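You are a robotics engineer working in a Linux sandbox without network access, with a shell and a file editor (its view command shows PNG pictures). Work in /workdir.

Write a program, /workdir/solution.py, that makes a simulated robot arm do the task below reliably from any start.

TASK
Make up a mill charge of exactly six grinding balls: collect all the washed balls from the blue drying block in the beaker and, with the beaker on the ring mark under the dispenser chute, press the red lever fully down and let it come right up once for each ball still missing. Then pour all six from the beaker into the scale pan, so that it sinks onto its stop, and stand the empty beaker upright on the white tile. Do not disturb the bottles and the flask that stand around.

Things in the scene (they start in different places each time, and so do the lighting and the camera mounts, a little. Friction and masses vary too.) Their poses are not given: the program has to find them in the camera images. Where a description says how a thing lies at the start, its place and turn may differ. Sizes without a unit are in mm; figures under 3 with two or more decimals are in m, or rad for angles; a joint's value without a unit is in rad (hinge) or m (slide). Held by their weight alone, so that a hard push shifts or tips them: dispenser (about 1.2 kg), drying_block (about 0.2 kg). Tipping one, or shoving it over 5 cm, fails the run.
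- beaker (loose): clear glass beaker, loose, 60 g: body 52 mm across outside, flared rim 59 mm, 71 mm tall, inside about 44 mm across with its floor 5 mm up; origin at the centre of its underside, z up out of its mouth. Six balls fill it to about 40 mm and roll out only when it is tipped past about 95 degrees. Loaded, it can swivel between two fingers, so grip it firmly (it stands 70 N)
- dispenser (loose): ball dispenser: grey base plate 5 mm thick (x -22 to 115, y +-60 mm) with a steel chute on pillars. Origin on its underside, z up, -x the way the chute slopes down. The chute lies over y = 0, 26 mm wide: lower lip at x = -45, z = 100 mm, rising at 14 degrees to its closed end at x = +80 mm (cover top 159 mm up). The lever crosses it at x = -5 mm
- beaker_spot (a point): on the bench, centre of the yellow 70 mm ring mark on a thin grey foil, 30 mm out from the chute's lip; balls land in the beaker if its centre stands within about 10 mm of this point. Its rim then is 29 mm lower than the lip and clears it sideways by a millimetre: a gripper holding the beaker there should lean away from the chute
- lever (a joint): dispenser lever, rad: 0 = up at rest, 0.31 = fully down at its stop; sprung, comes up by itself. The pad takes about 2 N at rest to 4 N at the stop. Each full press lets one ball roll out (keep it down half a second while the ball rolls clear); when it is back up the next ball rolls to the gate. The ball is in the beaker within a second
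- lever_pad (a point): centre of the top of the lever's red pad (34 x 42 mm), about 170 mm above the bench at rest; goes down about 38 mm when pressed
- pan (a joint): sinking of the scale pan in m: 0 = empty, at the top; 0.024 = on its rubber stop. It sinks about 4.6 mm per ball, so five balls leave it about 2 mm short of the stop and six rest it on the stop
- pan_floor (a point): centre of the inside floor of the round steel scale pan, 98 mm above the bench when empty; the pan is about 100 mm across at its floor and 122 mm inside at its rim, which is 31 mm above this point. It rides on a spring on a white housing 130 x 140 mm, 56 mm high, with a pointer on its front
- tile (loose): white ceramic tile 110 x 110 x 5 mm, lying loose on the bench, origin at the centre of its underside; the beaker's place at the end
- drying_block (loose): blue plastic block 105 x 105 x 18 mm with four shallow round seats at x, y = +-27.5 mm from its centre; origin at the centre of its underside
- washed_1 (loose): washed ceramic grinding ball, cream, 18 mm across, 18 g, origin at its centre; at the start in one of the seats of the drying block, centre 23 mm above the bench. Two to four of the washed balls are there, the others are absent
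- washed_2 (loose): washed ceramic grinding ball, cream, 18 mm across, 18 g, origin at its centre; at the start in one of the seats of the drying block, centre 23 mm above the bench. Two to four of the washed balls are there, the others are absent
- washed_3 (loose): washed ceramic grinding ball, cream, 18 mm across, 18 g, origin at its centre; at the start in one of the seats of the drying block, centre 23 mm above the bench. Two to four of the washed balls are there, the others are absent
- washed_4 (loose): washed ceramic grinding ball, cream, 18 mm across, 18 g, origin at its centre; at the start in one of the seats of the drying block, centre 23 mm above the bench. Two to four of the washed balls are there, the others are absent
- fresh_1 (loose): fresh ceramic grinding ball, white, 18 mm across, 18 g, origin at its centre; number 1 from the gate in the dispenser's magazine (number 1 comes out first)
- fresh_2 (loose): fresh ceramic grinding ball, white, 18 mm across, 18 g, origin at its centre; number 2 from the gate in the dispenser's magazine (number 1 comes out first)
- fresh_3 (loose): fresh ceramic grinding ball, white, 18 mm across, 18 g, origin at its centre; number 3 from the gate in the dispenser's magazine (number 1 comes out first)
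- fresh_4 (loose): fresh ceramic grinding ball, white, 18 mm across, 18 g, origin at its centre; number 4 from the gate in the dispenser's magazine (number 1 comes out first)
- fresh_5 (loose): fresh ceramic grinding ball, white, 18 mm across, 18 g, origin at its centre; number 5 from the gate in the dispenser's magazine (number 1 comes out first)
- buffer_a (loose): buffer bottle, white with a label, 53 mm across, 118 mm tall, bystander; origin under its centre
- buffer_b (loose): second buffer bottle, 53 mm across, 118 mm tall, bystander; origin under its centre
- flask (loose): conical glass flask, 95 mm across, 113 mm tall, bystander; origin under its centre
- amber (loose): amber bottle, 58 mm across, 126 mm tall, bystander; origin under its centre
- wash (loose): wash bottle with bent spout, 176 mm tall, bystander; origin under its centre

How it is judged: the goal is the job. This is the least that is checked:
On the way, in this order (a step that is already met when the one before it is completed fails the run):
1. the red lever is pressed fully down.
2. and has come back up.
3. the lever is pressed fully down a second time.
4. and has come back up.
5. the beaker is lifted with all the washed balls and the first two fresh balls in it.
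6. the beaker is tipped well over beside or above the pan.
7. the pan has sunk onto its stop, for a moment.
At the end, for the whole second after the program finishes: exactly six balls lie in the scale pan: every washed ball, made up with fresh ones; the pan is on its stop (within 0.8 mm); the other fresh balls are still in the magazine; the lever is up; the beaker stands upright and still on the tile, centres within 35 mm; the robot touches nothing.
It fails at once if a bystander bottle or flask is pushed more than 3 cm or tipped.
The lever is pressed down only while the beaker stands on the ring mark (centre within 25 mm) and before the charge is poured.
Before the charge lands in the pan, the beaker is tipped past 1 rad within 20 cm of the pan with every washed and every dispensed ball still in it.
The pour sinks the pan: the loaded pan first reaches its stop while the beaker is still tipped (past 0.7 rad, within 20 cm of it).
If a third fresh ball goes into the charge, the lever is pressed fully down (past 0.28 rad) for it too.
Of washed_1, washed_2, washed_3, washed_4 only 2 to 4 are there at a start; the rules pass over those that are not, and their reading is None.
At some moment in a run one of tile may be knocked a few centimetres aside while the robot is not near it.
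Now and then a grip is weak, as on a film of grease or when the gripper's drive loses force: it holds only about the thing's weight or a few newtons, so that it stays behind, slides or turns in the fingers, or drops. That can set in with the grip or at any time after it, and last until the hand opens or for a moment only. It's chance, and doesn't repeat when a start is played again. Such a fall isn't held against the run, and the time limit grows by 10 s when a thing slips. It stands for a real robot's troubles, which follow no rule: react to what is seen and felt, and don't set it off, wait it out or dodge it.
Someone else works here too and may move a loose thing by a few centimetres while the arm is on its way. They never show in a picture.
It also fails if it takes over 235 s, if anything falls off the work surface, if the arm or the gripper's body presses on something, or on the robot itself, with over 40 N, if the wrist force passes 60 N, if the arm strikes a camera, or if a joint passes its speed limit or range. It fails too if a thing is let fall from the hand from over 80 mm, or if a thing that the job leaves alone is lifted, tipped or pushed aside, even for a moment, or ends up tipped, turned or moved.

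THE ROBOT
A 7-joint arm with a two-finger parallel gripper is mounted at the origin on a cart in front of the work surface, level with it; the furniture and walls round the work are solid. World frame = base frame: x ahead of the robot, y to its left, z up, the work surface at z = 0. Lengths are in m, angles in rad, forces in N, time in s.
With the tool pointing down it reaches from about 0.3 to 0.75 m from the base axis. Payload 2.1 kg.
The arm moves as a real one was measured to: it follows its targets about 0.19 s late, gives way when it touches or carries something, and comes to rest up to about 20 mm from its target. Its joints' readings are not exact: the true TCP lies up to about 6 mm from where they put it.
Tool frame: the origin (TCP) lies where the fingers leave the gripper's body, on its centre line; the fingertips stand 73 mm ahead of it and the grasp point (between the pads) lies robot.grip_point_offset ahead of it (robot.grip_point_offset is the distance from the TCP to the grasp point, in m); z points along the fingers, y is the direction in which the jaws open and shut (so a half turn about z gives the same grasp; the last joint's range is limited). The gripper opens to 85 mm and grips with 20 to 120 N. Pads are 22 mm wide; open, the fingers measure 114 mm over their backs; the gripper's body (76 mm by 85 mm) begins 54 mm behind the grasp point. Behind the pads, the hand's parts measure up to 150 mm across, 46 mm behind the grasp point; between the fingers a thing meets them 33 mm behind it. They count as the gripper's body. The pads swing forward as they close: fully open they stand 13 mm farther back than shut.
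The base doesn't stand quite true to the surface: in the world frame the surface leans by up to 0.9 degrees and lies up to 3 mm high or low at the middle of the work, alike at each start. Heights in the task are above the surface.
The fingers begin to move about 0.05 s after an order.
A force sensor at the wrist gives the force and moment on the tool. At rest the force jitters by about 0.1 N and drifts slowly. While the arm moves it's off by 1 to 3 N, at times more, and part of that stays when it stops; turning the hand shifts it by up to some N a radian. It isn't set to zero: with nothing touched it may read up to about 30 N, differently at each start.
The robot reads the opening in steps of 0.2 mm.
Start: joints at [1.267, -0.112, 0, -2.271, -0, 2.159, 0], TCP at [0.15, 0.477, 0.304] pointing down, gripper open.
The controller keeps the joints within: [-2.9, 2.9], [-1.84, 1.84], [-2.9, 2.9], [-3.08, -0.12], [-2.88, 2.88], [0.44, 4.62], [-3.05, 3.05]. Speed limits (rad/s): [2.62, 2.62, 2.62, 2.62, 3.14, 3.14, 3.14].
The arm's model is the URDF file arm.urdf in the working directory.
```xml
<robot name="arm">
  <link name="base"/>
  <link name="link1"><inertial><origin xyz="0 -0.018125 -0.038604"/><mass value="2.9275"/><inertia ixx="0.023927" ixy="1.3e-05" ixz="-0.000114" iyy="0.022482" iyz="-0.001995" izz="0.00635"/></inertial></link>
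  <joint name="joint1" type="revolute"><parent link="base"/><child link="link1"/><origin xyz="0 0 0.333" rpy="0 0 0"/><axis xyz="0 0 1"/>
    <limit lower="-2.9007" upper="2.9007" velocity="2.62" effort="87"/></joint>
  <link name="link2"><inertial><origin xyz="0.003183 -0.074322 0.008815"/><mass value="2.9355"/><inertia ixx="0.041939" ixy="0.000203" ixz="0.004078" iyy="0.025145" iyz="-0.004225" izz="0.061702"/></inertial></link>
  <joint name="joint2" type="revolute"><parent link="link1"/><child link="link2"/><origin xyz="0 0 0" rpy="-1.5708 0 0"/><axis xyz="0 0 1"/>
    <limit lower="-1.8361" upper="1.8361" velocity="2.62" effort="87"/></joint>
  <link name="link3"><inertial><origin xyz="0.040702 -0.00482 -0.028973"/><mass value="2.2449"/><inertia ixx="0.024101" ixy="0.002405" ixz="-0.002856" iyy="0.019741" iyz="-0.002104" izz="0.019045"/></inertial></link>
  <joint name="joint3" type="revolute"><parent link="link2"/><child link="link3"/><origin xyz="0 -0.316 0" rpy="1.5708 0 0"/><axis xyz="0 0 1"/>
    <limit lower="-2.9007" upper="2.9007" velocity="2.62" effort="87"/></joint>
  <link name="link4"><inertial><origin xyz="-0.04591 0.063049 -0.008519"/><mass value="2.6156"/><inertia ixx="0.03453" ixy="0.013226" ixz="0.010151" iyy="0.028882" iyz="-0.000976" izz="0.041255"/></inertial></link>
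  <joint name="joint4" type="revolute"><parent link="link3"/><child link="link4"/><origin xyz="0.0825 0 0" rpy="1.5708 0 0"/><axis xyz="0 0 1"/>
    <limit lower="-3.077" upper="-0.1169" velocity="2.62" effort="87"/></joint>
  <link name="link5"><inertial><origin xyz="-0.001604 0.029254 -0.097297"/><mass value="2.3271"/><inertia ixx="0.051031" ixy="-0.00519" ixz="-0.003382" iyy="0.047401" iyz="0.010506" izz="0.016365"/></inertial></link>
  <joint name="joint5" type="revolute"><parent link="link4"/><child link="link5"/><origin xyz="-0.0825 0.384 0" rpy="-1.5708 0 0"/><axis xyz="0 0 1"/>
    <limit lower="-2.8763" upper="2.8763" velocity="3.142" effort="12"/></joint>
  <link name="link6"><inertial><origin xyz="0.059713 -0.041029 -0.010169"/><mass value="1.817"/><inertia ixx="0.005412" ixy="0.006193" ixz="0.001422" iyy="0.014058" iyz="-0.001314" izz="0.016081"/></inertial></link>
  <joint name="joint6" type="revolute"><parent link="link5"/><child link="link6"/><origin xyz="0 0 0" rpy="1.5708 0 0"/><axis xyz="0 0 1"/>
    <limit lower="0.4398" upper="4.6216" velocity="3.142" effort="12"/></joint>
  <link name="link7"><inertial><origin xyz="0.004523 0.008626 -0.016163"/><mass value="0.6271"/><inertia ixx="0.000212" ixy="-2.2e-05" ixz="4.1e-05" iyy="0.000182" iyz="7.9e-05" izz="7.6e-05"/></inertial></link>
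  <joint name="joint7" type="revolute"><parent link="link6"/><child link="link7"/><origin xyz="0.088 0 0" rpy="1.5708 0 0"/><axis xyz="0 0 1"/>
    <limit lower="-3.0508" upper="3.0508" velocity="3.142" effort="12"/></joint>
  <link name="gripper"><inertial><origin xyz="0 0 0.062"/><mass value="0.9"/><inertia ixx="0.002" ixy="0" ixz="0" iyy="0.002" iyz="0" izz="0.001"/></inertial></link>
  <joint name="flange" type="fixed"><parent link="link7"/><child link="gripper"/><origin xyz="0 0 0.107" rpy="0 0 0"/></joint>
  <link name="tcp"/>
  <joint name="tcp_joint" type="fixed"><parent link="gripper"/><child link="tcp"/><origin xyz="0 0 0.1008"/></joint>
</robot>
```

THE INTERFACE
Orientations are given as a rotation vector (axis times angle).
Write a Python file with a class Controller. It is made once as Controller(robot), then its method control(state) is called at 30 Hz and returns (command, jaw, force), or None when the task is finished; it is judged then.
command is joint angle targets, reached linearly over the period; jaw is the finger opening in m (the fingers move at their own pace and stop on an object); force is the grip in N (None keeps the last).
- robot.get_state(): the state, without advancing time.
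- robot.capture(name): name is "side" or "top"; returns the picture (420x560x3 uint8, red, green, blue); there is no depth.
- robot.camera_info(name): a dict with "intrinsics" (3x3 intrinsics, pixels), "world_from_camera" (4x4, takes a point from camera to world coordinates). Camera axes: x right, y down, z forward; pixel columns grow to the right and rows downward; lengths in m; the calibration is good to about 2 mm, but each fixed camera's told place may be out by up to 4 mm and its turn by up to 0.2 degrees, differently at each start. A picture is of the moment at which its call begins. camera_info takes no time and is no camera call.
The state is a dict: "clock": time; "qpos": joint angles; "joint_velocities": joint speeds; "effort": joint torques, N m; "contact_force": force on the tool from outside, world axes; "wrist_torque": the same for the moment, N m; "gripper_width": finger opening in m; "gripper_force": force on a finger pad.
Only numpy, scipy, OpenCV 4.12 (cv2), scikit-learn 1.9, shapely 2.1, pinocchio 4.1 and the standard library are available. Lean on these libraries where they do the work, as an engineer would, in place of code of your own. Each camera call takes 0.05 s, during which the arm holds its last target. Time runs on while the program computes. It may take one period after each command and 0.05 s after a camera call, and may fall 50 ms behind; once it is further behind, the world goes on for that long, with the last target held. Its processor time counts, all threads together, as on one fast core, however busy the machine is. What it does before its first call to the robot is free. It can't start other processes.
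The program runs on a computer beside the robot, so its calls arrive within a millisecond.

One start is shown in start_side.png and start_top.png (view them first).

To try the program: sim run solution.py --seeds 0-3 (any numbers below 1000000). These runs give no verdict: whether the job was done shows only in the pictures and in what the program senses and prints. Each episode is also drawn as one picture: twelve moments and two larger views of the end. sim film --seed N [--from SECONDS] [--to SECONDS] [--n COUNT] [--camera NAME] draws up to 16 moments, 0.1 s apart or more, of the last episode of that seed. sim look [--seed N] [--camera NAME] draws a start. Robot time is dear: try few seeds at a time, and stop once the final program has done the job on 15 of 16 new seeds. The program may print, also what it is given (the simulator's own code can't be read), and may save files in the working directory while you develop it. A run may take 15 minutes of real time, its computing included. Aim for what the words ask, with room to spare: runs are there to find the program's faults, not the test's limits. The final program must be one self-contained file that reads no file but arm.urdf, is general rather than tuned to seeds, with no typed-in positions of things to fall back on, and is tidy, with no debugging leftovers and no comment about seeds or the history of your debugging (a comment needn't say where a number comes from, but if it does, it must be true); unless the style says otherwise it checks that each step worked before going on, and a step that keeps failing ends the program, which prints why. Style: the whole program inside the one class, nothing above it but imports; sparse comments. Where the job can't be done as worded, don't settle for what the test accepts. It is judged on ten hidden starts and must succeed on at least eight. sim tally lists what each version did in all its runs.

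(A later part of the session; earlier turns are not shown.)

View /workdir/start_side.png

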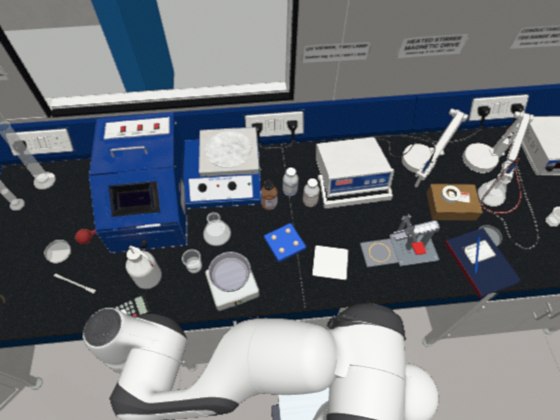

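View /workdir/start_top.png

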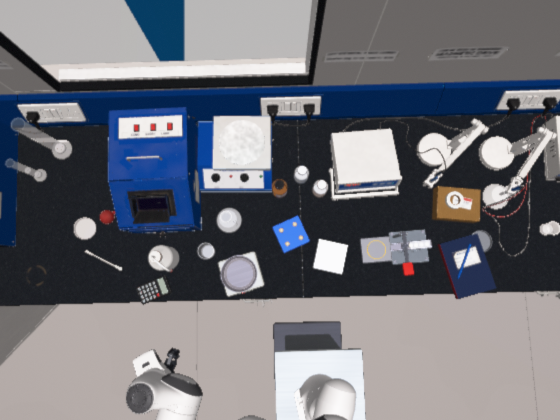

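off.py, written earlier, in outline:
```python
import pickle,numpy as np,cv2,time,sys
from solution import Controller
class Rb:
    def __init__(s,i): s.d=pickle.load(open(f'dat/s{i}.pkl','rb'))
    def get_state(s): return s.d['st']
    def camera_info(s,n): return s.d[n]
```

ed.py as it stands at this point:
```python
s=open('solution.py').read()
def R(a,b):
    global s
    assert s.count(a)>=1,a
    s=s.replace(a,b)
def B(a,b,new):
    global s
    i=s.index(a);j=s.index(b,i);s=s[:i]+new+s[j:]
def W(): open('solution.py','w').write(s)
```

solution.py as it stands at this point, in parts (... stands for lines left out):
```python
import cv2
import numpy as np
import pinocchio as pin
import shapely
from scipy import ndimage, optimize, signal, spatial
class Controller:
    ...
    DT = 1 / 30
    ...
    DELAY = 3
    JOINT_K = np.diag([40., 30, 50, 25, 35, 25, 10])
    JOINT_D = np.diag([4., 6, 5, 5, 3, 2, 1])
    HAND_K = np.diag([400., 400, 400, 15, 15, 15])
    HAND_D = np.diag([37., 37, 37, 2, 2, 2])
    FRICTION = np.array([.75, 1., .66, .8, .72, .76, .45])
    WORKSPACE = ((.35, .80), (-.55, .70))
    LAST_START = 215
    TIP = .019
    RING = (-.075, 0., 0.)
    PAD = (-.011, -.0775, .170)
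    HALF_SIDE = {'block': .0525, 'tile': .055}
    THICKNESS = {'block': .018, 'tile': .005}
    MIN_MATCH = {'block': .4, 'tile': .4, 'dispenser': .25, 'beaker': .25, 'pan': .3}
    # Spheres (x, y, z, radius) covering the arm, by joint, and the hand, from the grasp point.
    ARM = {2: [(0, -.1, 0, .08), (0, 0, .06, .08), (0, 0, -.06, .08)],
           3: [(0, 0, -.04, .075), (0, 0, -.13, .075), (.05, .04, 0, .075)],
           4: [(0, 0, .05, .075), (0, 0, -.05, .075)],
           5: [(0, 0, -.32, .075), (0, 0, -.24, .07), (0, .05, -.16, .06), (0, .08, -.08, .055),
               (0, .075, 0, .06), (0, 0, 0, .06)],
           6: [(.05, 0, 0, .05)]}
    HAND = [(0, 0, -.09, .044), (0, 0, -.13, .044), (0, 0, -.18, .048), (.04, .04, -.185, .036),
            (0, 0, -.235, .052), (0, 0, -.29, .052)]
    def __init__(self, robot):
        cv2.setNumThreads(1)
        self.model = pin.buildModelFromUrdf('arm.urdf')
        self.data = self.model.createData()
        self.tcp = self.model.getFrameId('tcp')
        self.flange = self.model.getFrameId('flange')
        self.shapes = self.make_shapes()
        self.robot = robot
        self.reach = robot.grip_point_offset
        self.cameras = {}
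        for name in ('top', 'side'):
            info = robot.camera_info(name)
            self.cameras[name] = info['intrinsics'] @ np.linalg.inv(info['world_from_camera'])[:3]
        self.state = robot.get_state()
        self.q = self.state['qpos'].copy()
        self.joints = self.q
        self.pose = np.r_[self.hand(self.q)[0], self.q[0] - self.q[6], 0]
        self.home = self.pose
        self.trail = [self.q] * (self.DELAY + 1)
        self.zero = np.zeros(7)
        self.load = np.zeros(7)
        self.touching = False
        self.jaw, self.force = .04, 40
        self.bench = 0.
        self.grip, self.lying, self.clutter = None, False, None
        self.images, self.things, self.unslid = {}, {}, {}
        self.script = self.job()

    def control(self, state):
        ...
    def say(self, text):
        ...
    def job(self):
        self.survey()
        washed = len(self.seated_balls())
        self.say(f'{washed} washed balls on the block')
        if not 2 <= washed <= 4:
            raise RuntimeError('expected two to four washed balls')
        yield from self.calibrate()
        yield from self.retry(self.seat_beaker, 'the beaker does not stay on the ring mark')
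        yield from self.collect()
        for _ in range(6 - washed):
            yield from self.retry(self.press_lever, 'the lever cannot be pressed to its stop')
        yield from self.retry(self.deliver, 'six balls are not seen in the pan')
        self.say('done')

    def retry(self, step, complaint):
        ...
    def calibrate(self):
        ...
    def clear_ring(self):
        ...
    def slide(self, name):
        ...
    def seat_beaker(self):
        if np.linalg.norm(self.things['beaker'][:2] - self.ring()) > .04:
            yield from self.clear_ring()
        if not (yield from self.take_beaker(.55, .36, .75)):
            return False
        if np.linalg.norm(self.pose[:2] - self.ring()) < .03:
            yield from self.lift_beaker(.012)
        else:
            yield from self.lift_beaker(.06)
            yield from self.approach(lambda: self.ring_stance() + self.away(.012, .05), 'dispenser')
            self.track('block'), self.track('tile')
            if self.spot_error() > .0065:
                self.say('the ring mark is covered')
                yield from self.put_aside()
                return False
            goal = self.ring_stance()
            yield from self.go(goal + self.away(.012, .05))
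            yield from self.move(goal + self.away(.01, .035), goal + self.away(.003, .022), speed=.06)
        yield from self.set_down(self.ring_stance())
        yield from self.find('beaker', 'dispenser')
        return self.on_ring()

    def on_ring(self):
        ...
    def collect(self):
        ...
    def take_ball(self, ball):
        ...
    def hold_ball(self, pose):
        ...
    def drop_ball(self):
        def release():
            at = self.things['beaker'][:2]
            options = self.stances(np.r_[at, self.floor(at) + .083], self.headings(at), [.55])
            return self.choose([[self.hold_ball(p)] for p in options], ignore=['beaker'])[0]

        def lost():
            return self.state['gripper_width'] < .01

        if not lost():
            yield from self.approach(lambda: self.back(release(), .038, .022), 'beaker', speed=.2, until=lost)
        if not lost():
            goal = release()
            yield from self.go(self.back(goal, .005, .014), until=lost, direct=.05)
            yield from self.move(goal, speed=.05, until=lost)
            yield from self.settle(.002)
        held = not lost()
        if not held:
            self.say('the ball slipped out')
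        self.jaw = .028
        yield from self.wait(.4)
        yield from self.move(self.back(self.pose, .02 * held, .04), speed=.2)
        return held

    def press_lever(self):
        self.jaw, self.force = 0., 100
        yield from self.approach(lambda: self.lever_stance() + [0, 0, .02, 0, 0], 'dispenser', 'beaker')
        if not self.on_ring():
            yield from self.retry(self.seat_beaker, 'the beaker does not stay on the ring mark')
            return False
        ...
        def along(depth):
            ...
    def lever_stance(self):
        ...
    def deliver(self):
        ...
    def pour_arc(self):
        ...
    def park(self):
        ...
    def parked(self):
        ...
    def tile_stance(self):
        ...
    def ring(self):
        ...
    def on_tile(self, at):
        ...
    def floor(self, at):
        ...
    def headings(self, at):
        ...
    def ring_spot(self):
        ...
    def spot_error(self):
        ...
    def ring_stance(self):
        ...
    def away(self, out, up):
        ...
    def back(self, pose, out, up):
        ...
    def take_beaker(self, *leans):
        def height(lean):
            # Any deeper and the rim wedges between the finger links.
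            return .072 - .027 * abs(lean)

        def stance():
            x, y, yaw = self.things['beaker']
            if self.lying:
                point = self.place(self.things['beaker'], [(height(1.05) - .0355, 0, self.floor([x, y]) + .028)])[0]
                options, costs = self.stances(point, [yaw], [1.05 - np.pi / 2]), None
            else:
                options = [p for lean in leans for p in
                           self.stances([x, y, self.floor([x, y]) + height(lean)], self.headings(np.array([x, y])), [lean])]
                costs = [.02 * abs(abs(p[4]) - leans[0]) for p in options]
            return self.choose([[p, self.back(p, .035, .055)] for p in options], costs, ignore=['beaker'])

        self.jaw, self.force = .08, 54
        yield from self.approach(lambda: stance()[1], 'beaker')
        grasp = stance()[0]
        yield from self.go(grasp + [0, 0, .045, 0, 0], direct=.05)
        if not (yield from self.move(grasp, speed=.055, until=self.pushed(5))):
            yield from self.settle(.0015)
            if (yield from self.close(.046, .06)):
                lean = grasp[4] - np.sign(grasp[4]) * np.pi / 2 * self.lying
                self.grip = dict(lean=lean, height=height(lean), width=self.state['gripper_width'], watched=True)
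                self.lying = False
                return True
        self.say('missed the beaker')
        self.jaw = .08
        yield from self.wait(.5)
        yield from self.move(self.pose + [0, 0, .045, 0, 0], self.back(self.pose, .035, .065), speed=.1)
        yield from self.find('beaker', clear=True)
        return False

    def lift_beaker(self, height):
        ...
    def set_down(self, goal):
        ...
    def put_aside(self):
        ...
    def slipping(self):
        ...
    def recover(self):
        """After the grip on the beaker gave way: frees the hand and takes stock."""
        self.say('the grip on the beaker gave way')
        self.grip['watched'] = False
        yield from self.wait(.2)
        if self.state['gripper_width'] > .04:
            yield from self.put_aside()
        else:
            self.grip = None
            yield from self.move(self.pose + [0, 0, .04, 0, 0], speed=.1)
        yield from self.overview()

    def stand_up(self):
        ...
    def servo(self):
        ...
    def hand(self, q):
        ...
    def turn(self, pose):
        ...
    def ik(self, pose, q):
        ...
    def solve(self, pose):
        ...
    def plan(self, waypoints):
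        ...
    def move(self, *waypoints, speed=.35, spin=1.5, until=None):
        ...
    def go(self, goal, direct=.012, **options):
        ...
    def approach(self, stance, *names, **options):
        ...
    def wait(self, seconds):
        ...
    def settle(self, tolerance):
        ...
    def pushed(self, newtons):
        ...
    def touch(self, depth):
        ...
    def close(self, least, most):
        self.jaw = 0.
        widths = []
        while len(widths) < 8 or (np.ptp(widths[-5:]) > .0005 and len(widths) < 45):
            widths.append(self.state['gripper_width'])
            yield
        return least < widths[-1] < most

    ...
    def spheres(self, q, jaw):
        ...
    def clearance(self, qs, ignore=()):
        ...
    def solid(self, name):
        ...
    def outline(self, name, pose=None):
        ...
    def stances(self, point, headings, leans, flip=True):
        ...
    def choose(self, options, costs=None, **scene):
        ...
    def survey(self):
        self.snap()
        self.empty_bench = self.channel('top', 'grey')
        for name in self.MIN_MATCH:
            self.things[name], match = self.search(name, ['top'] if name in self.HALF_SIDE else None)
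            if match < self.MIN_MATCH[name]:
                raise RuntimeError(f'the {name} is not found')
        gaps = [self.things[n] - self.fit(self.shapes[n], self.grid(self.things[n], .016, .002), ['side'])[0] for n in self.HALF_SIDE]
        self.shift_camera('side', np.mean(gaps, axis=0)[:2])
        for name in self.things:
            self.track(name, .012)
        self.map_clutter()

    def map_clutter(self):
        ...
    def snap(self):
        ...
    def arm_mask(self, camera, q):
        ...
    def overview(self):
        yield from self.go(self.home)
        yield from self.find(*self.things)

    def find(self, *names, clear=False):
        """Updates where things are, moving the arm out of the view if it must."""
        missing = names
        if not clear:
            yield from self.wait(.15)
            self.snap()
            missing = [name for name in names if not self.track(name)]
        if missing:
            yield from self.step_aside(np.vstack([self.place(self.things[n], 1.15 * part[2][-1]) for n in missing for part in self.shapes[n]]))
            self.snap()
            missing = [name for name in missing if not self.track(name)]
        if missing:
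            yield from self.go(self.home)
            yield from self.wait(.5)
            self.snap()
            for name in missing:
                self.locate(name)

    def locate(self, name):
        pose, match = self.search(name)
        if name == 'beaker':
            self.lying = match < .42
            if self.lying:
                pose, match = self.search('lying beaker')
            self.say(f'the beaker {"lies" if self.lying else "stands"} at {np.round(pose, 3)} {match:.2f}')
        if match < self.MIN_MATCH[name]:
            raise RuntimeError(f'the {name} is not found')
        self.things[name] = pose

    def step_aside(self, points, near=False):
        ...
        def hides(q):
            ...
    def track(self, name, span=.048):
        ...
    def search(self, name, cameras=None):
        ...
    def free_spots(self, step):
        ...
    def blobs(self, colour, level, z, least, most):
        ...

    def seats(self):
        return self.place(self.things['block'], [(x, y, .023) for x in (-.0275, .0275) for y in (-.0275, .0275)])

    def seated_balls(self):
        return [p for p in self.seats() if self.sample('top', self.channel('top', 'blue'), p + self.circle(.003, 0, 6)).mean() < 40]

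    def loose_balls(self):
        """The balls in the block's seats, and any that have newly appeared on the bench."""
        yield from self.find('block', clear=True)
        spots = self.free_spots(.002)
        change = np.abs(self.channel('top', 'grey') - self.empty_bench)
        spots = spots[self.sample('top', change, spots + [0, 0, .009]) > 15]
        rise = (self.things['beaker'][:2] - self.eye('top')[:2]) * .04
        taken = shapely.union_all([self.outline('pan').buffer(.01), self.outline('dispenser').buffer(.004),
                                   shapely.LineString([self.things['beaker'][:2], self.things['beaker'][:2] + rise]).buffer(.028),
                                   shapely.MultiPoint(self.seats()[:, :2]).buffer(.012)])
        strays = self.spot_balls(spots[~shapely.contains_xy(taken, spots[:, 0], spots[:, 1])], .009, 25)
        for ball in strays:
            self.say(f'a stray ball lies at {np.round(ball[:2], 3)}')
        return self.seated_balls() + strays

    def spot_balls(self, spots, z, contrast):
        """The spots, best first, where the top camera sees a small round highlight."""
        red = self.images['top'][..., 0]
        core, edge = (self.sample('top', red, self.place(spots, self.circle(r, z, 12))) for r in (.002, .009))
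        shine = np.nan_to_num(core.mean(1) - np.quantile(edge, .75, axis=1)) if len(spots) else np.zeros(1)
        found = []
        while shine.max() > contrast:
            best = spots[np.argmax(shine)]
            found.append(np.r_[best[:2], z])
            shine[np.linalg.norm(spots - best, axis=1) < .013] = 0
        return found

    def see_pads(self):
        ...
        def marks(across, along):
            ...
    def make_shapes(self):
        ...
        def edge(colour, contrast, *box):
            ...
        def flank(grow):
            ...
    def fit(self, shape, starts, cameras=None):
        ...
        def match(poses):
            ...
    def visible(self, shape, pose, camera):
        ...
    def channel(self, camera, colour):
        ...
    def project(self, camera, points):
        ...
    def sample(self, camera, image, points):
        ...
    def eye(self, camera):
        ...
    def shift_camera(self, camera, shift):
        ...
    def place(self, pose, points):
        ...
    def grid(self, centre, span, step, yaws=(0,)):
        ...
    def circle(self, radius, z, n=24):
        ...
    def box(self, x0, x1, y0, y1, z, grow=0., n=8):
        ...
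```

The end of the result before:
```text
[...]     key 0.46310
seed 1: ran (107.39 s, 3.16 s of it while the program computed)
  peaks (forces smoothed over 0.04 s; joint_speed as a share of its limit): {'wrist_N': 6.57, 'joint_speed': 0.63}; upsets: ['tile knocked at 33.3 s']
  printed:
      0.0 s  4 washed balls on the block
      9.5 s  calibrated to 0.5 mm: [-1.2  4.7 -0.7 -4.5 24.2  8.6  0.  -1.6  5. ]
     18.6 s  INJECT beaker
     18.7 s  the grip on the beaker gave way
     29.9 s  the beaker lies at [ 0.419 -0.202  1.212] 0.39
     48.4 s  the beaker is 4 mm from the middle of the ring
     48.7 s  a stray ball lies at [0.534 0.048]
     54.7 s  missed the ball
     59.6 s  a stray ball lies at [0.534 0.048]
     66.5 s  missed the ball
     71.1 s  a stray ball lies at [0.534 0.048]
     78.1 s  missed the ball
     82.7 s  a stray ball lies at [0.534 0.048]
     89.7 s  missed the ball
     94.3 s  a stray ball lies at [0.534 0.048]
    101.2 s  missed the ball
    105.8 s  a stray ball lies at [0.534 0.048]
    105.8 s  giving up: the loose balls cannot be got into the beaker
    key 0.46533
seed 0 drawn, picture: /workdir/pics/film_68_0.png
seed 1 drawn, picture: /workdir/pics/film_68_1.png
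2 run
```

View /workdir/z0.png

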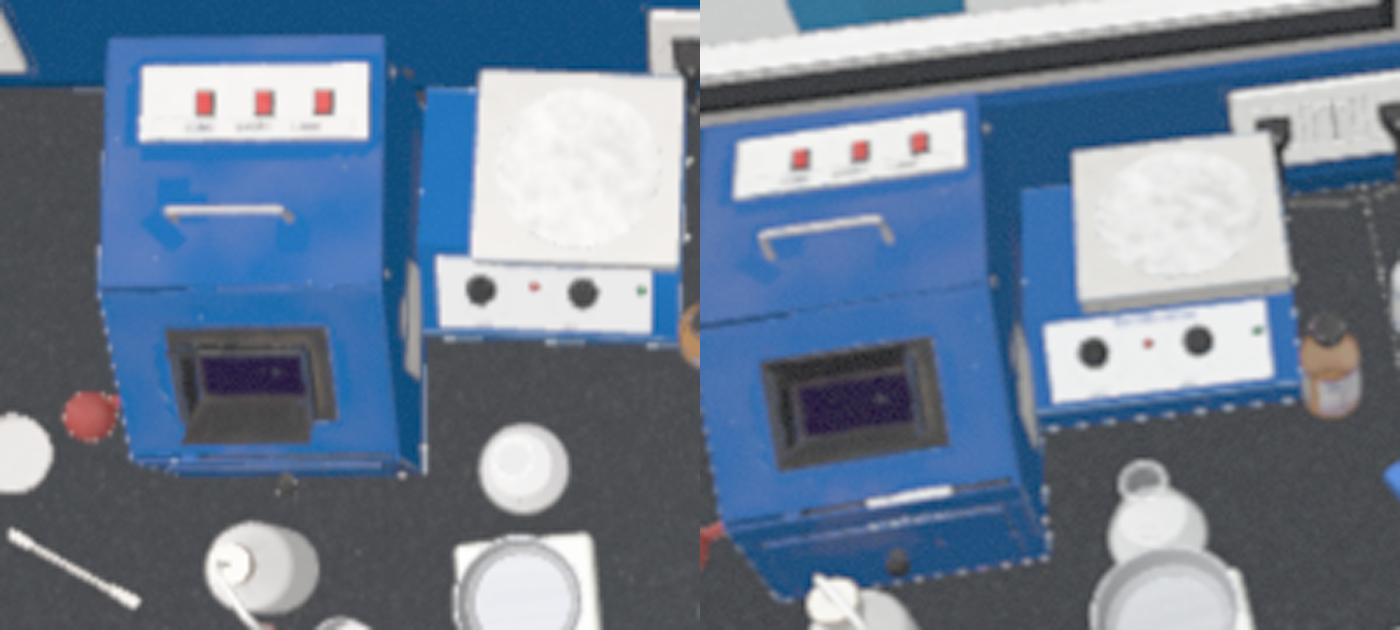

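```bash
cd /workdir; python - <<'E'
from off import *
c=Controller(Rb(0))
def tri(a,b):
    A=[]
    for cam,u in(('top',np.array(a)/3.5+[79.5,89.5]),('side',(np.array(b)-[700,0])/3.5+[79.5,89.5])):
        P=c.cameras[cam];A+=[u[0]*P[2]-P[0],u[1]*P[2]-P[1]]
    A=np.array(A);return np.linalg.lstsq(A[:,:3],-A[:,3])[0].round(3)
print(tri((398,458),(1015,480)),tri((383,287),(990,283)),tri((310,443),(948,445)),tri((305,402),(930,420)),tri((287,485),(897,563)))
ims=[]
for key,ts in(('0.46310',(31,)),('0.46533',(30,60))):
    D=pickle.load(open(f'runs/{key}.pkl','rb'))
    for t in ts:
        p=[p for p in D['pics'] if p['t']<t][-1];ims.append(np.hstack([p['im']['top'][190:320,200:450],p['im']['side'][190:320,200:450]]))
cv2.imwrite('z0.png',cv2.resize(np.vstack(ims)[...,::-1],None,fx=2.8,fy=2.8,interpolation=cv2.INTER_CUBIC))
E
```

View /workdir/z0.png

```text
[0.61  0.428 0.137] [0.761 0.426 0.233] [0.617 0.485 0.203] [0.659 0.501 0.181] [0.59  0.558 0.054]
```

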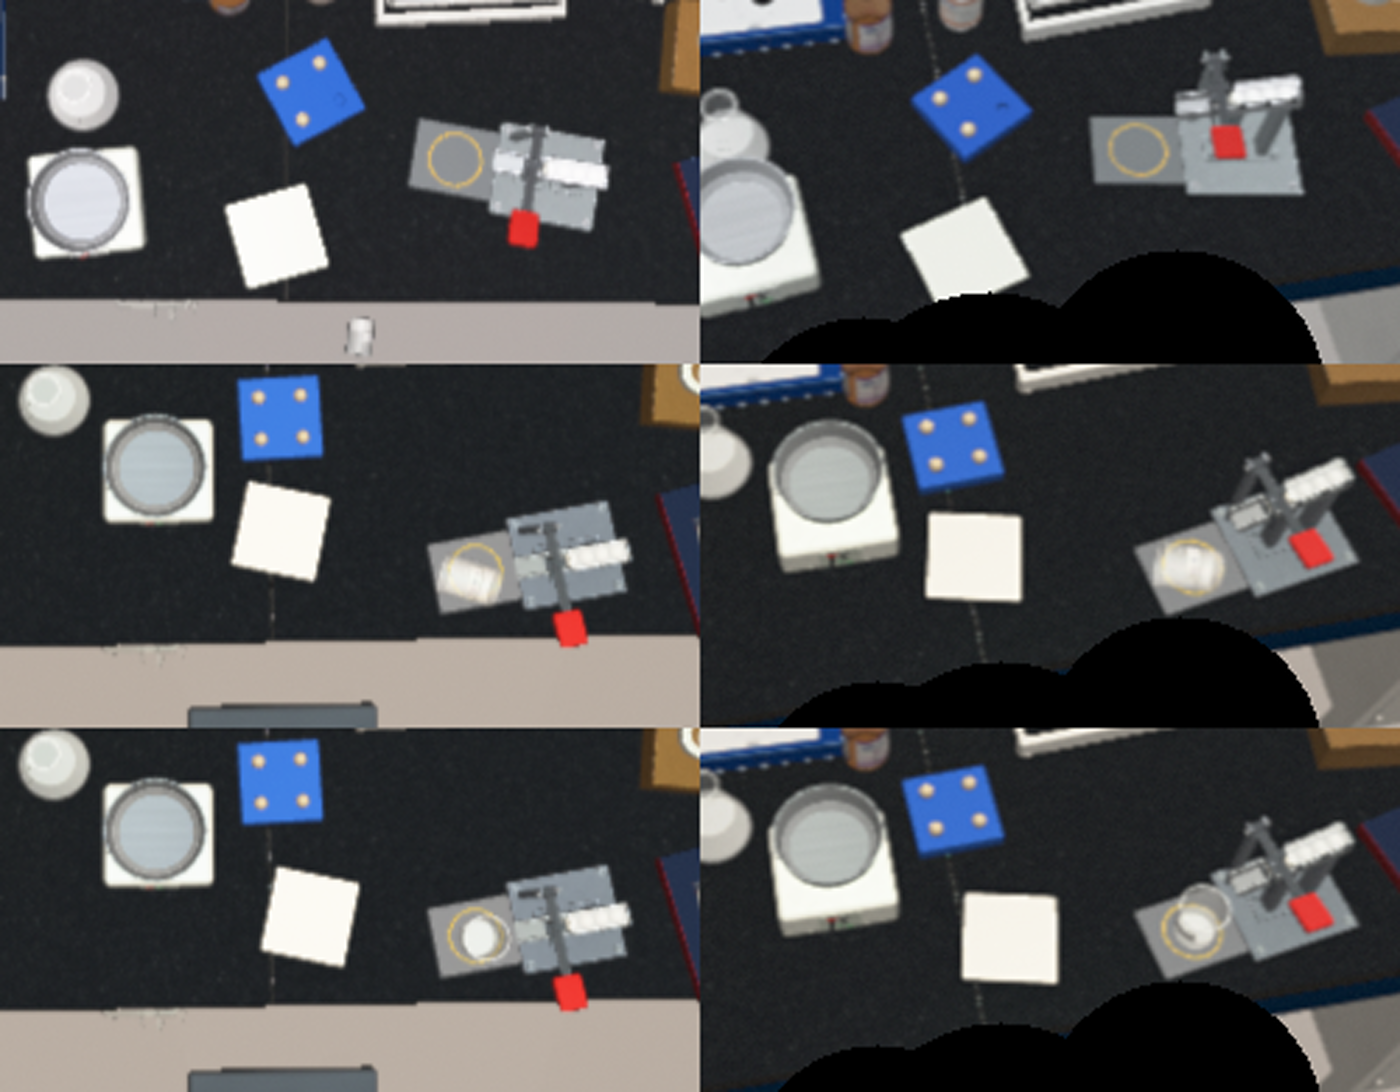

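```bash
cd /workdir; python - <<'E'
from ed import *
R("""        shine = np.nan_to_num(core.mean(1) - np.quantile(edge, .75, axis=1)) if len(spots) else np.zeros(1)
        found = []
        while shine.max() > contrast:""","""        shine = np.nan_to_num(core.mean(1) - np.quantile(edge, .75, axis=1)) * (core.mean(1) > edge.max(1) + contrast - 20)
        found = []
        while shine.max(initial=0) > contrast:""")
B("    def loose_balls","        spots = self.free_spots(.002)",'''    def loose_balls(self):
        yield from self.find('block', clear=True)
        if self.stray_balls():
            yield from self.overview()
        strays = self.stray_balls()
        for ball in strays:
            self.say(f'a stray ball lies at {np.round(ball[:2], 3)}')
        return self.seated_balls() + strays

    def stray_balls(self):
        """Balls that have newly appeared on the bench."""
''')
B("        strays = self.spot_balls(spots[~","    def spot_balls","""        return self.spot_balls(spots[~shapely.contains_xy(taken, spots[:, 0], spots[:, 1])], .009, 27)

""")
R("""        yield from self.go(self.home)
        yield from self.find(*self.things)""","""        if np.abs(self.pose - self.home).max() > .01:
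            yield from self.go(self.home)
        yield from self.find(*self.things)""")
B("        pose, match = self.search(name)\n        if name == 'beaker'","        if match < self.MIN",'''        pose, match = self.search(name)
        if name == 'beaker':
            lying = self.search('lying beaker')
            on_tile = self.fit(self.shapes['beaker on white'], self.grid(self.things['tile'] * [1, 1, 0], .024, .003), ['top'])
            self.lying = lying[1] > max(match, on_tile[1])
            pose, match = max([(pose, match), lying, on_tile], key=lambda r: r[1])
            self.say(f'the beaker {"lies" if self.lying else "stands"} at {np.round(pose[:2], 3)}')
''')
R("'block': .4, 'tile': .4,","'block': .35, 'tile': .3,")
R("        return least < widths[-1] < most","        return least < widths[-1] < most and self.state['gripper_force'] > self.force / 2")
R("width=self.state['gripper_width'], watched=True)","width=self.state['gripper_width'], watched=True,\n                                 origin=None if self.lying else grasp)")
R("""        if self.state['gripper_width'] > .04:
            yield from self.put_aside()
        else:
            self.grip = None
            yield from self.move(self.pose + [0, 0, .04, 0, 0], speed=.1)
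""","""        origin = self.grip['origin']
        if self.state['gripper_width'] < .04:
            self.jaw, self.grip = .08, None
            yield from self.wait(.5)
            yield from self.move(self.pose + [0, 0, .04, 0, 0], speed=.1)
        elif origin is not None and np.linalg.norm((self.pose - origin)[:2]) < .025:
            if self.pose[2] > origin[2] + .03:
                yield from self.move(np.r_[self.pose[:2], origin[2] + .03, origin[3:]], speed=.08, until=self.pushed(5))
            yield from self.set_down(origin)
        else:
            yield from self.put_aside()
""")
R("costs = [.02 * abs(abs(p[4]) - leans[0]) for p in options]","costs = [.02 * abs(abs(p[4]) - leans[0]) + .02 * sum(np.abs(p - b).max() < .3 for b in self.blocked) for p in options]")
R("""        if not (yield from self.move(grasp, speed=.055, until=self.pushed(5))):
""","""        if (yield from self.move(grasp, speed=.055, until=self.pushed(5))):
            self.blocked.append(grasp)
        else:
""")
R("        self.images, self.things, self.unslid","        self.blocked = []\n        self.images, self.things, self.unslid")
R("take_beaker(.55, .36, .75)","take_beaker(.55, .36, .75, .22)")
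R("self.away(.012, .05), 'dispenser')","self.away(.012, .05), 'dispenser', speed=.28)")
W()
E
cat > off3.py <<'E'
from off import *
import glob
from scipy import spatial
c=Controller(Rb(0));n=0
for f in glob.glob('runs/*.pkl'):
    D=pickle.load(open(f,'rb'));P=D['pics'];c.clutter=spatial.cKDTree(D['clutter']);c.empty_bench=P[0]['im']['top'].mean(2)
    for p in P[1:]:
        c.cameras=p['cams'];c.things=p['things'];c.images={k:np.where(v.max(2,keepdims=True)==0,np.nan,v).astype(np.float32) for k,v in p['im'].items()}
        s=c.stray_balls();n+=1
        if s: print(f,'%.1f'%p['t'],np.round(s,3)[:,:2].tolist(),p['step'][2:5])
    if 'overview' in P[-1]['step']:
        sp=c.grid(c.things['pan']*[1,1,0],.048,.001);sp=sp[np.linalg.norm(sp[:,:2]-c.things['pan'][:2],axis=1)<.046]
        print(f,[len(c.spot_balls(sp,.085,k)) for k in(7,10,13,16,20,25)])
print(n)
o=[]
for i in range(48):
    c=Controller(Rb(i));c.survey();c.jaw=.08;x,y,_=c.things['beaker'];ls=(.55,.36,.75,.22)
    op=[p for l in ls for p in c.stances([x,y,.072-.027*l],np.arange(0,6.28,np.pi/12),[l])]
    g=c.choose([[p,c.back(p,.035,.055)] for p in op],[.02*abs(abs(p[4])-.55) for p in op],ignore=['beaker']);o.append((round(1e3*c.clearance([c.solve(p) for p in g],['beaker'])),i,float(g[0][4])))
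print(sorted(o)[:14])
E
python off3.py
```

```text
runs/0.46829.pkl [6, 6, 6, 6, 6, 6]
runs/0.46679.pkl 85.6 [[0.616, -0.268]] ['find', 'take_beaker', 'pour']
runs/0.46679.pkl 91.7 [[0.616, -0.268]] ['find', 'pour', 'job']
runs/0.46679.pkl 97.9 [[0.616, -0.268]] ['pour', 'job', 'control']
runs/0.46679.pkl 99.3 [[0.616, -0.268]] ['find', 'park', 'job']
runs/0.46679.pkl 101.6 [[0.616, -0.268]] ['find', 'park', 'job']
runs/0.46679.pkl 105.5 [[0.616, -0.268]] ['find', 'park', 'job']
runs/0.46679.pkl 105.7 [[0.616, -0.268]] ['job', 'control', 'control']
runs/0.46533.pkl 33.6 [[0.534, 0.048]] ['find', 'approach', 'take_beaker']
runs/0.46533.pkl 35.0 [[0.534, 0.048]] ['find', 'approach', 'take_beaker']
runs/0.46533.pkl 36.6 [[0.534, 0.048]] ['find', 'approach', 'take_beaker']
runs/0.46533.pkl 45.3 [[0.534, 0.048]] ['find', 'approach', 'seat_beaker']
runs/0.46533.pkl 48.4 [[0.534, 0.048]] ['find', 'seat_beaker', 'retry']
runs/0.46533.pkl 48.7 [[0.534, 0.048]] ['find', 'loose_balls', 'collect']
runs/0.46533.pkl 50.4 [[0.534, 0.048]] ['take_ball', 'collect', 'job']
runs/0.46533.pkl 59.2 [[0.534, 0.048]] ['find', 'overview', 'collect']
runs/0.46533.pkl 59.6 [[0.534, 0.048]] ['find', 'loose_balls', 'collect']
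runs/0.46533.pkl 62.1 [[0.534, 0.048]] ['take_ball', 'collect', 'job']
runs/0.46533.pkl 70.7 [[0.534, 0.048]] ['find', 'overview', 'collect']
runs/0.46533.pkl 71.1 [[0.534, 0.048]] ['find', 'loose_balls', 'collect']
runs/0.46533.pkl 73.7 [[0.534, 0.048]] ['take_ball', 'collect', 'job']
runs/0.46533.pkl 82.3 [[0.534, 0.048]] ['find', 'overview', 'collect']
runs/0.46533.pkl 82.7 [[0.534, 0.048]] ['find', 'loose_balls', 'collect']
runs/0.46533.pkl 85.3 [[0.534, 0.048]] ['take_ball', 'collect', 'job']
runs/0.46533.pkl 93.9 [[0.534, 0.048]] ['find', 'overview', 'collect']
runs/0.46533.pkl 94.3 [[0.534, 0.048]] ['find', 'loose_balls', 'collect']
runs/0.46533.pkl 96.8 [[0.534, 0.048]] ['take_ball', 'collect', 'job']
runs/0.46533.pkl 105.4 [[0.534, 0.048]] ['find', 'overview', 'collect']
runs/0.46533.pkl 105.8 [[0.534, 0.048]] ['find', 'loose_balls', 'collect']
runs/0.46511.pkl [6, 6, 6, 6, 6, 6]
runs/0.44849.pkl [6, 6, 6, 6, 6, 6]
runs/0.46310.pkl [0, 0, 0, 0, 0, 0]
runs/0.43740.pkl [6, 6, 6, 6, 6, 6]
281
[(17, 6, 0.22), (18, 39, 0.22), (19, 42, 0.22), (21, 3, 0.36), (23, 4, -0.55), (26, 16, 0.22), (28, 33, 0.55), (29, 25, 0.36), (29, 27, -0.55), (30, 26, -0.55), (30, 29, 0.55), (31, 13, 0.55), (31, 22, 0.55), (31, 45, 0.36)]
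```

```bash
cd /workdir; python - <<'E'
from ed import *
B("        rise = (self.things['beaker']","    def spot_balls","""        known = [self.silhouette(name).buffer(.004) for name in ('pan', 'dispenser', 'beaker')]
        known += [shapely.MultiPoint(self.seats()[:, :2]).buffer(.012), shapely.MultiPoint(self.outline('tile').exterior.coords).buffer(.012)]
        balls = self.spot_balls(spots[~shapely.contains_xy(shapely.union_all(known), spots[:, 0], spots[:, 1])], .009, 27)
        grey = self.channel('top', 'grey')
        rings = [[self.sample('top', grey, ball + self.circle(r, 0, 12)) for r in (.002, .005, .013)] for ball in balls]
        return [ball for ball, (core, inner, outer) in zip(balls, rings) if inner.min() > .4 * core.mean() + .6 * outer.min()]

    def silhouette(self, name):
        \"\"\"The piece of bench that a thing hides from the top camera.\"\"\"
        points, eye = self.place(self.things[name], self.solid(name)), self.eye('top')
        points = eye + (points - eye) * eye[2] / (eye[2] - points[:, 2:])
        foot = shapely.Point(self.things[name][:2]).buffer(.024) if name == 'beaker' else self.outline(name)
        return (shapely.MultiPoint(points[:, :2]) | foot).convex_hull

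""")
B("        failures = 0\n        while balls","    def take_ball","""        failures = 0
        while balls:
            if failures > 4 or self.state['clock'] > self.LAST_START:
                raise RuntimeError('the loose balls cannot be got into the beaker')
            balls.sort(key=lambda p: -np.linalg.norm(p[:2] - self.pose[:2]))
            moved = (yield from self.take_ball(balls.pop())) and (yield from self.drop_ball())
            if not moved:
                yield from self.overview()
            if not moved or not balls:
                balls = yield from self.loose_balls()
                failures += bool(balls)

""")
R("self.say('missed the ball')\n","self.say('missed the ball')\n            self.missed.append(ball)\n")
R("        self.blocked = []\n","        self.blocked, self.missed = [], []\n")
R("""        strays = self.stray_balls()
        for ball in strays:""","""        # A glint that has twice not been felt between the fingers is no ball.
        strays = [p for p in self.stray_balls() if sum(np.linalg.norm(p - m) < .004 for m in self.missed) < 2]
        for ball in strays:""")
R("[.02 * abs(p[4]) for p in options], ignore=['block'])","costs, ignore=['block'])")
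R("        grasp, = self.choose([[self.hold_ball(p)]","        costs = [.02 * abs(p[4]) for p in options]\n        grasp, = self.choose([[self.hold_ball(p)]")
W()
E
python off3.py | head -20; python mkdev.py
cat dev.py > f1.py; cat >> f1.py <<'E'
    fired=0
    def servo(s):
        g=s.script;n=[]
        while g is not None: n.append(g.__name__); g=g.gi_yieldfrom
        T=s.state['clock']
        if s.fired==0 and 'drop_ball' in n and np.linalg.norm(s.pose[:2]-s.ring())<.07: s.fired=1; s.jaw=.025; s.t=T; s.say('INJECT ball')
        if s.fired==1 and T>s.t+.25: s.fired=2; s.jaw=0.
        if s.fired==2 and s.grip and 'deliver' in n and 'lift_beaker' in n and s.pose[2]>.07: s.fired=3; s.say('INJECT weak reading near origin'); s.grip['width']+=.01
        if s.fired==3 and s.grip and s.grip['watched'] and 'approach' in n and s.pose[1]>0.05: s.fired=4; s.say('INJECT weak reading on the way'); s.grip['width']+=.01
        return super().servo()
E
sim run f1.py --seeds 1,11
```

```text
runs/0.46829.pkl [6, 6, 6, 6, 6, 6]
runs/0.46511.pkl [6, 6, 6, 6, 6, 6]
runs/0.44849.pkl [6, 6, 6, 6, 6, 6]
runs/0.46310.pkl [0, 0, 0, 0, 0, 0]
runs/0.43740.pkl [6, 6, 6, 6, 6, 6]
281
[(17, 6, 0.22), (18, 39, 0.22), (19, 42, 0.22), (21, 3, 0.36), (23, 4, -0.55), (26, 16, 0.22), (28, 33, 0.55), (29, 25, 0.36), (29, 27, -0.55), (30, 26, -0.55), (30, 29, 0.55), (31, 13, 0.55), (31, 22, 0.55), (31, 45, 0.36)]
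seed 1: ran (150.93 s, 2.97 s of it while the program computed)
  peaks (forces smoothed over 0.04 s; joint_speed as a share of its limit): {'wrist_N': 11.07, 'joint_speed': 0.63}; upsets: ['tile knocked at 33.3 s']
  printed:
      0.0 s  4 washed balls on the block
      9.3 s  calibrated to 0.5 mm: [-0.9  4.5 -0.5 -4.3 23.7  7.9  0.  -1.6  4.8]
     24.8 s  the beaker is 3 mm from the middle of the ring
     32.9 s  INJECT ball
     33.4 s  the ball slipped out
     38.2 s  a stray ball lies at [ 0.414 -0.188]
     84.8 s  the beaker is 3 mm from the middle of the ring
     90.4 s  the lever went down 36 mm
     90.8 s  the beaker is 2 mm from the middle of the ring
     96.3 s  the lever went down 36 mm
    101.2 s  INJECT weak reading near origin
    101.3 s  the grip on the beaker gave way
    117.4 s  INJECT weak reading on the way
    117.4 s  the grip on the beaker gave way
    146.0 s  the beaker is 4 mm from the middle of the tile
    149.2 s  6 balls in the pan
    149.2 s  the beaker is 4 mm from the middle of the tile
    149.2 s  done
    key 0.46533
seed 11: ran (146.05 s, 3.52 s of it while the program computed)
  peaks (forces smoothed over 0.04 s; joint_speed as a share of its limit): {'wrist_N': 9.56, 'joint_speed': 0.64}; upsets: ['tile knocked at 25.6 s']
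  printed:
      0.0 s  2 washed balls on the block
      9.5 s  calibrated to 0.3 mm: [-0.7  3.7 -1.1 -3.5 24.6  6.2 -0.  -5.4 -0.7]
     23.1 s  the beaker is 3 mm from the middle of the ring
     31.4 s  INJECT ball
     31.9 s  the ball slipped out
     36.5 s  a stray ball lies at [ 0.476 -0.136]
     62.5 s  the beaker is 4 mm from the middle of the ring
     68.0 s  the lever went down 36 mm
     68.4 s  the beaker is 2 mm from the middle of the ring
     74.0 s  the lever went down 36 mm
     74.4 s  the beaker is 3 mm from the middle of the ring
     80.0 s  the lever went down 36 mm
     80.4 s  the beaker is 4 mm from the middle of the ring
     86.0 s  the lever went down 36 mm
     90.8 s  INJECT weak reading near origin
     90.9 s  the grip on the beaker gave way
    106.5 s  INJECT weak reading on the way
    106.6 s  the grip on the beaker gave way
    141.5 s  the beaker is 1 mm from the middle of the tile
    144.3 s  6 balls in the pan
    144.3 s  the beaker is 2 mm from the middle of the tile
    144.3 s  done
    key 0.44289
seed 1 drawn, picture: /workdir/pics/film_70_1.png
seed 11 drawn, picture: /workdir/pics/film_70_11.png
2 run
```

```bash
cd /workdir; python - <<'E'
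from ed import *
R("self.floor(at) + .083","self.floor(at) + .081");R("self.jaw = .028","self.jaw = .026")
W()
E
cat > dry.py <<'E'
from off import *
import shapely,io,contextlib
from multiprocessing import Pool
class Dry(Controller):
    def say(s,t): s.msgs.append(t)
    def survey(s):
        super().survey(); s.balls=self_b=[k for k,p in enumerate(s.seats()) if any(np.allclose(p,b) for b in super().seated_balls())]; s.ready=True
        for n,r in(('tile',.045),('beaker',.03)):
            for _ in range(50):
                a=s.rng.uniform(0,6.28);p=s.things[n]+[r*np.cos(a),r*np.sin(a),0];sh=s.outline(n,p) if n=='tile' else shapely.Point(p[:2]).buffer(.04)
                if p[0]>.375 and not any(sh.intersects(s.outline(m)) for m in('block','pan','dispenser')) and s.clutter.query(np.r_[p[:2],.03])[0]>.05: s.things[n]=p;break
    ready=False
    def snap(s):
        if not s.ready: return super().snap()
        s.images={n:np.where(s.arm_mask(n,s.joints)[...,None]>0,np.nan,1.) for n in s.cameras}
    def track(s,n,*a):
        if not s.ready: return super().track(n,*a)
        return max(s.visible(s.shapes[n],s.things[n],c) for c in s.cameras)>=.45
    def locate(s,n): s.msgs.append('LOCATE '+n)
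    def channel(s,c,k): return super().channel(c,k) if not s.ready else s.empty_bench
    def see_pads(s): return np.zeros(2),1
    def seated_balls(s): return [s.seats()[k] for k in s.balls]
    def stray_balls(s): return []
    def spot_balls(s,sp,z,c):
        if z>.05: return [0]*6
        p=np.r_[sp.mean(0)[:2],z];s.balls=[k for k in s.balls if np.linalg.norm(s.seats()[k]-p)>.01];return [p]
    def touch(s,d):
        yield from s.move(s.pose-[0,0,.007 if d==.022 else .011,0,0]); return True
    def close(s,a,b):
        s.jaw=.05 if a>.03 else .016; yield; return True
    def slipping(s): return False
    def pushed(s,n): return (lambda: s.pose[2]<.189+s.bench-.035) if n==6.5 else (lambda:False)
def run(a):
    i,k=a;c=Dry(Rb(i));c.rng=np.random.default_rng(i+100*k);c.msgs=[];t=0;worst={};err=None;vmax=0
    st=dict(c.state)
    try:
      while 1:
        st=dict(st,qpos=c.q-c.zero,clock=t,gripper_width=c.jaw);c.state=st;c.joints=c.q;q=c.q
        next(c.script);t+=1/30;vmax=max(vmax,np.abs(c.q-q).max()*30)
        if int(t*30)%4==0:
            g=c.script;n=[]
            while g is not None: n.append(g.__name__); g=g.gi_yieldfrom
            ig=['block'] if 'slide' in n or 'take_ball' in n or c.grip else []
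            if 'press_lever' in n and 'approach' not in n or c.grip and np.linalg.norm(c.pose[:2]-c.ring())<.03 and c.pose[2]<.13: ig+=['dispenser']
            if {'take_beaker','set_down','drop_ball'}&set(n) and np.linalg.norm(c.pose[:2]-c.things['beaker'][:2])<.045: ig+=['beaker']
            if c.grip and n[-2:]==['deliver','move'] or n[-2:]==['deliver','wait']: ig+=['pan']
            d=c.clearance([c.q],ig)
            if d<worst.get('d',1): worst=dict(d=d,at='/'.join(n[1:]),p=c.pose.round(3))
    except StopIteration: pass
    except Exception as e: err=repr(e)
    return i,k,round(t),round(vmax,2),round(worst['d']*1e3),worst['at'],worst['p'],err,[m for m in c.msgs if 'LOC' in m or 'cover' in m]
if __name__=='__main__':
    R=Pool(4).map(run,[(i,k) for i in range(48) for k in range(2)])
    for r in R:
        if r[4]<10 or r[7] or r[8]: print(*r)
    print(max(r[2] for r in R),max(r[3] for r in R))
E
OMP_NUM_THREADS=1 python dry.py
```

```text
1 1 95 1.9 8 retry/seat_beaker/approach/go/move [ 0.423 -0.203  0.132 -1.562  0.55 ] None []
3 0 96 1.9 9 retry/deliver/approach/go/move [ 0.505 -0.141  0.134 -1.844  0.85 ] None []
4 0 96 1.9 9 retry/deliver/approach/go/move [ 0.563 -0.152  0.134 -1.426  0.85 ] None []
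7 0 95 1.9 9 retry/seat_beaker/approach/go/move [ 0.544 -0.185  0.131  1.163 -0.55 ] None []
7 1 95 1.9 9 retry/deliver/approach/go/move [ 0.544 -0.186  0.134 -1.976  0.85 ] None []
8 0 98 1.9 9 retry/seat_beaker/approach/go/move [ 0.442 -0.267  0.139 -1.618  0.55 ] None []
8 1 96 1.9 9 retry/seat_beaker/approach/go/move [ 0.442 -0.267  0.139 -1.618  0.55 ] None []
9 1 89 1.9 9 retry/seat_beaker/approach/go/move [ 0.527 -0.136  0.136  1.366 -0.55 ] None []
10 0 94 1.9 8 retry/seat_beaker/approach/go/move [ 0.53  -0.231  0.133  1.142 -0.55 ] None []
10 1 96 1.9 9 retry/deliver/approach/go/move [ 0.53  -0.231  0.134 -1.4    0.85 ] None []
11 1 91 1.9 9 retry/deliver/approach/go/move [ 0.483 -0.158  0.134  1.098 -0.85 ] None []
12 1 92 1.9 9 retry/deliver/approach/go/move [ 0.47  -0.231  0.137 -1.988  0.85 ] None []
13 0 95 1.9 9 retry/deliver/approach/go/move [ 0.599 -0.202  0.137 -1.362  0.85 ] None []
14 0 96 1.9 9 retry/deliver/approach/go/move [ 0.493 -0.135  0.134  1.404 -0.85 ] None []
16 0 100 1.9 9 retry/seat_beaker/approach/go/move [ 0.585 -0.184  0.137 -1.336  0.55 ] None []
17 0 91 1.9 9 retry/deliver/approach/go/move [ 0.455 -0.167  0.134 -1.424  0.85 ] None []
18 1 9 1.9 30 calibrate/go/move [ 0.492  0.432  0.25  -0.877 -1.05 ] RuntimeError('there is no way to [ 0.498  0.548  0.112 -1.047  0.55 ]') []
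19 0 97 1.9 8 retry/deliver/approach/go/move [ 0.533 -0.193  0.131  1.218 -0.85 ] None []
19 1 94 1.9 8 retry/seat_beaker/approach/go/move [ 0.533 -0.193  0.133 -1.774  0.55 ] None []
20 0 94 1.9 8 collect/loose_balls/find/step_aside/go/move [ 0.611 -0.123  0.182  1.424 -0.55 ] None []
21 1 91 1.9 9 retry/deliver/approach/go/move [ 0.567 -0.087  0.134 -1.424  0.85 ] None []
22 0 92 1.9 7 retry/deliver/go/move [ 0.582  0.36   0.209  1.724 -0.45 ] None []
22 1 98 1.9 7 retry/deliver/go/move [ 0.582  0.36   0.209 -1.418  0.45 ] None []
24 0 94 1.9 9 retry/deliver/approach/go/move [ 0.509 -0.123  0.134  1.26  -0.85 ] None []
25 1 89 1.9 8 retry/seat_beaker/approach/go/move [ 0.514 -0.179  0.13  -1.318  0.55 ] None []
26 0 92 1.9 9 retry/deliver/approach/go/move [ 0.485 -0.185  0.134  1.342 -0.85 ] None []
26 1 90 1.9 9 retry/deliver/approach/go/move [ 0.485 -0.185  0.134  1.342 -0.85 ] None []
27 0 96 1.9 9 retry/seat_beaker/approach/go/move [ 0.622 -0.144  0.136 -1.344  0.55 ] None []
31 1 95 1.9 9 retry/deliver/approach/go/move [ 0.604 -0.115  0.134 -1.288  0.85 ] None []
32 1 97 1.9 9 retry/deliver/approach/go/move [ 0.44  -0.219  0.134 -1.932  0.85 ] None []
33 1 100 1.9 8 retry/seat_beaker/approach/go/move [ 0.528 -0.263  0.131  1.18  -0.55 ] None []
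35 1 88 1.9 9 retry/deliver/approach/go/move [ 0.494 -0.193  0.134 -1.712  0.85 ] None []
36 0 94 1.9 8 retry/seat_beaker/approach/go/move [ 0.46  -0.108  0.131  1.313 -0.55 ] None []
37 0 94 1.9 9 retry/deliver/approach/go/move [ 0.516 -0.215  0.137  1.23  -0.85 ] None []
38 0 98 1.9 9 retry/deliver/approach/go/move [ 0.455 -0.1    0.134 -1.8    0.85 ] None []
38 1 15 1.9 36 calibrate/go/move [ 0.649  0.164  0.25  -1.323 -1.05 ] RuntimeError('the ring mark cannot be cleared') []
39 1 95 1.9 8 retry/seat_beaker/approach/go/move [ 0.568 -0.163  0.13  -1.35   0.22 ] None []
40 0 94 1.9 8 retry/seat_beaker/approach/go/move [ 0.533 -0.119  0.133 -1.438  0.55 ] None []
41 0 91 1.9 9 retry/seat_beaker/approach/go/move [ 0.45  -0.238  0.137 -1.6    0.55 ] None []
42 1 92 1.9 9 retry/seat_beaker/approach/go/move [ 0.485 -0.208  0.137  1.342 -0.22 ] None []
43 0 92 1.9 9 retry/seat_beaker/approach/go/move [ 0.545 -0.204  0.137 -1.6    0.55 ] None []
43 1 92 1.9 8 retry/seat_beaker/approach/go/move [ 0.545 -0.204  0.134 -1.6    0.55 ] None []
44 1 88 1.9 8 retry/seat_beaker/approach/go/move [ 0.518 -0.192  0.13   1.307 -0.55 ] None []
45 0 101 1.9 9 retry/deliver/approach/go/move [ 0.431 -0.222  0.134  1.436 -0.85 ] None []
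46 1 94 1.9 9 retry/deliver/approach/go/move [ 0.455 -0.243  0.137  1.316 -0.85 ] None []
47 0 95 1.9 5 retry/seat_beaker/lift_beaker/move [ 0.511  0.333  0.082 -1.309  0.55 ] None []
47 1 95 1.9 9 retry/deliver/approach/go/move [ 0.53  -0.175  0.134 -2.018  0.85 ] None []
101 1.9
```

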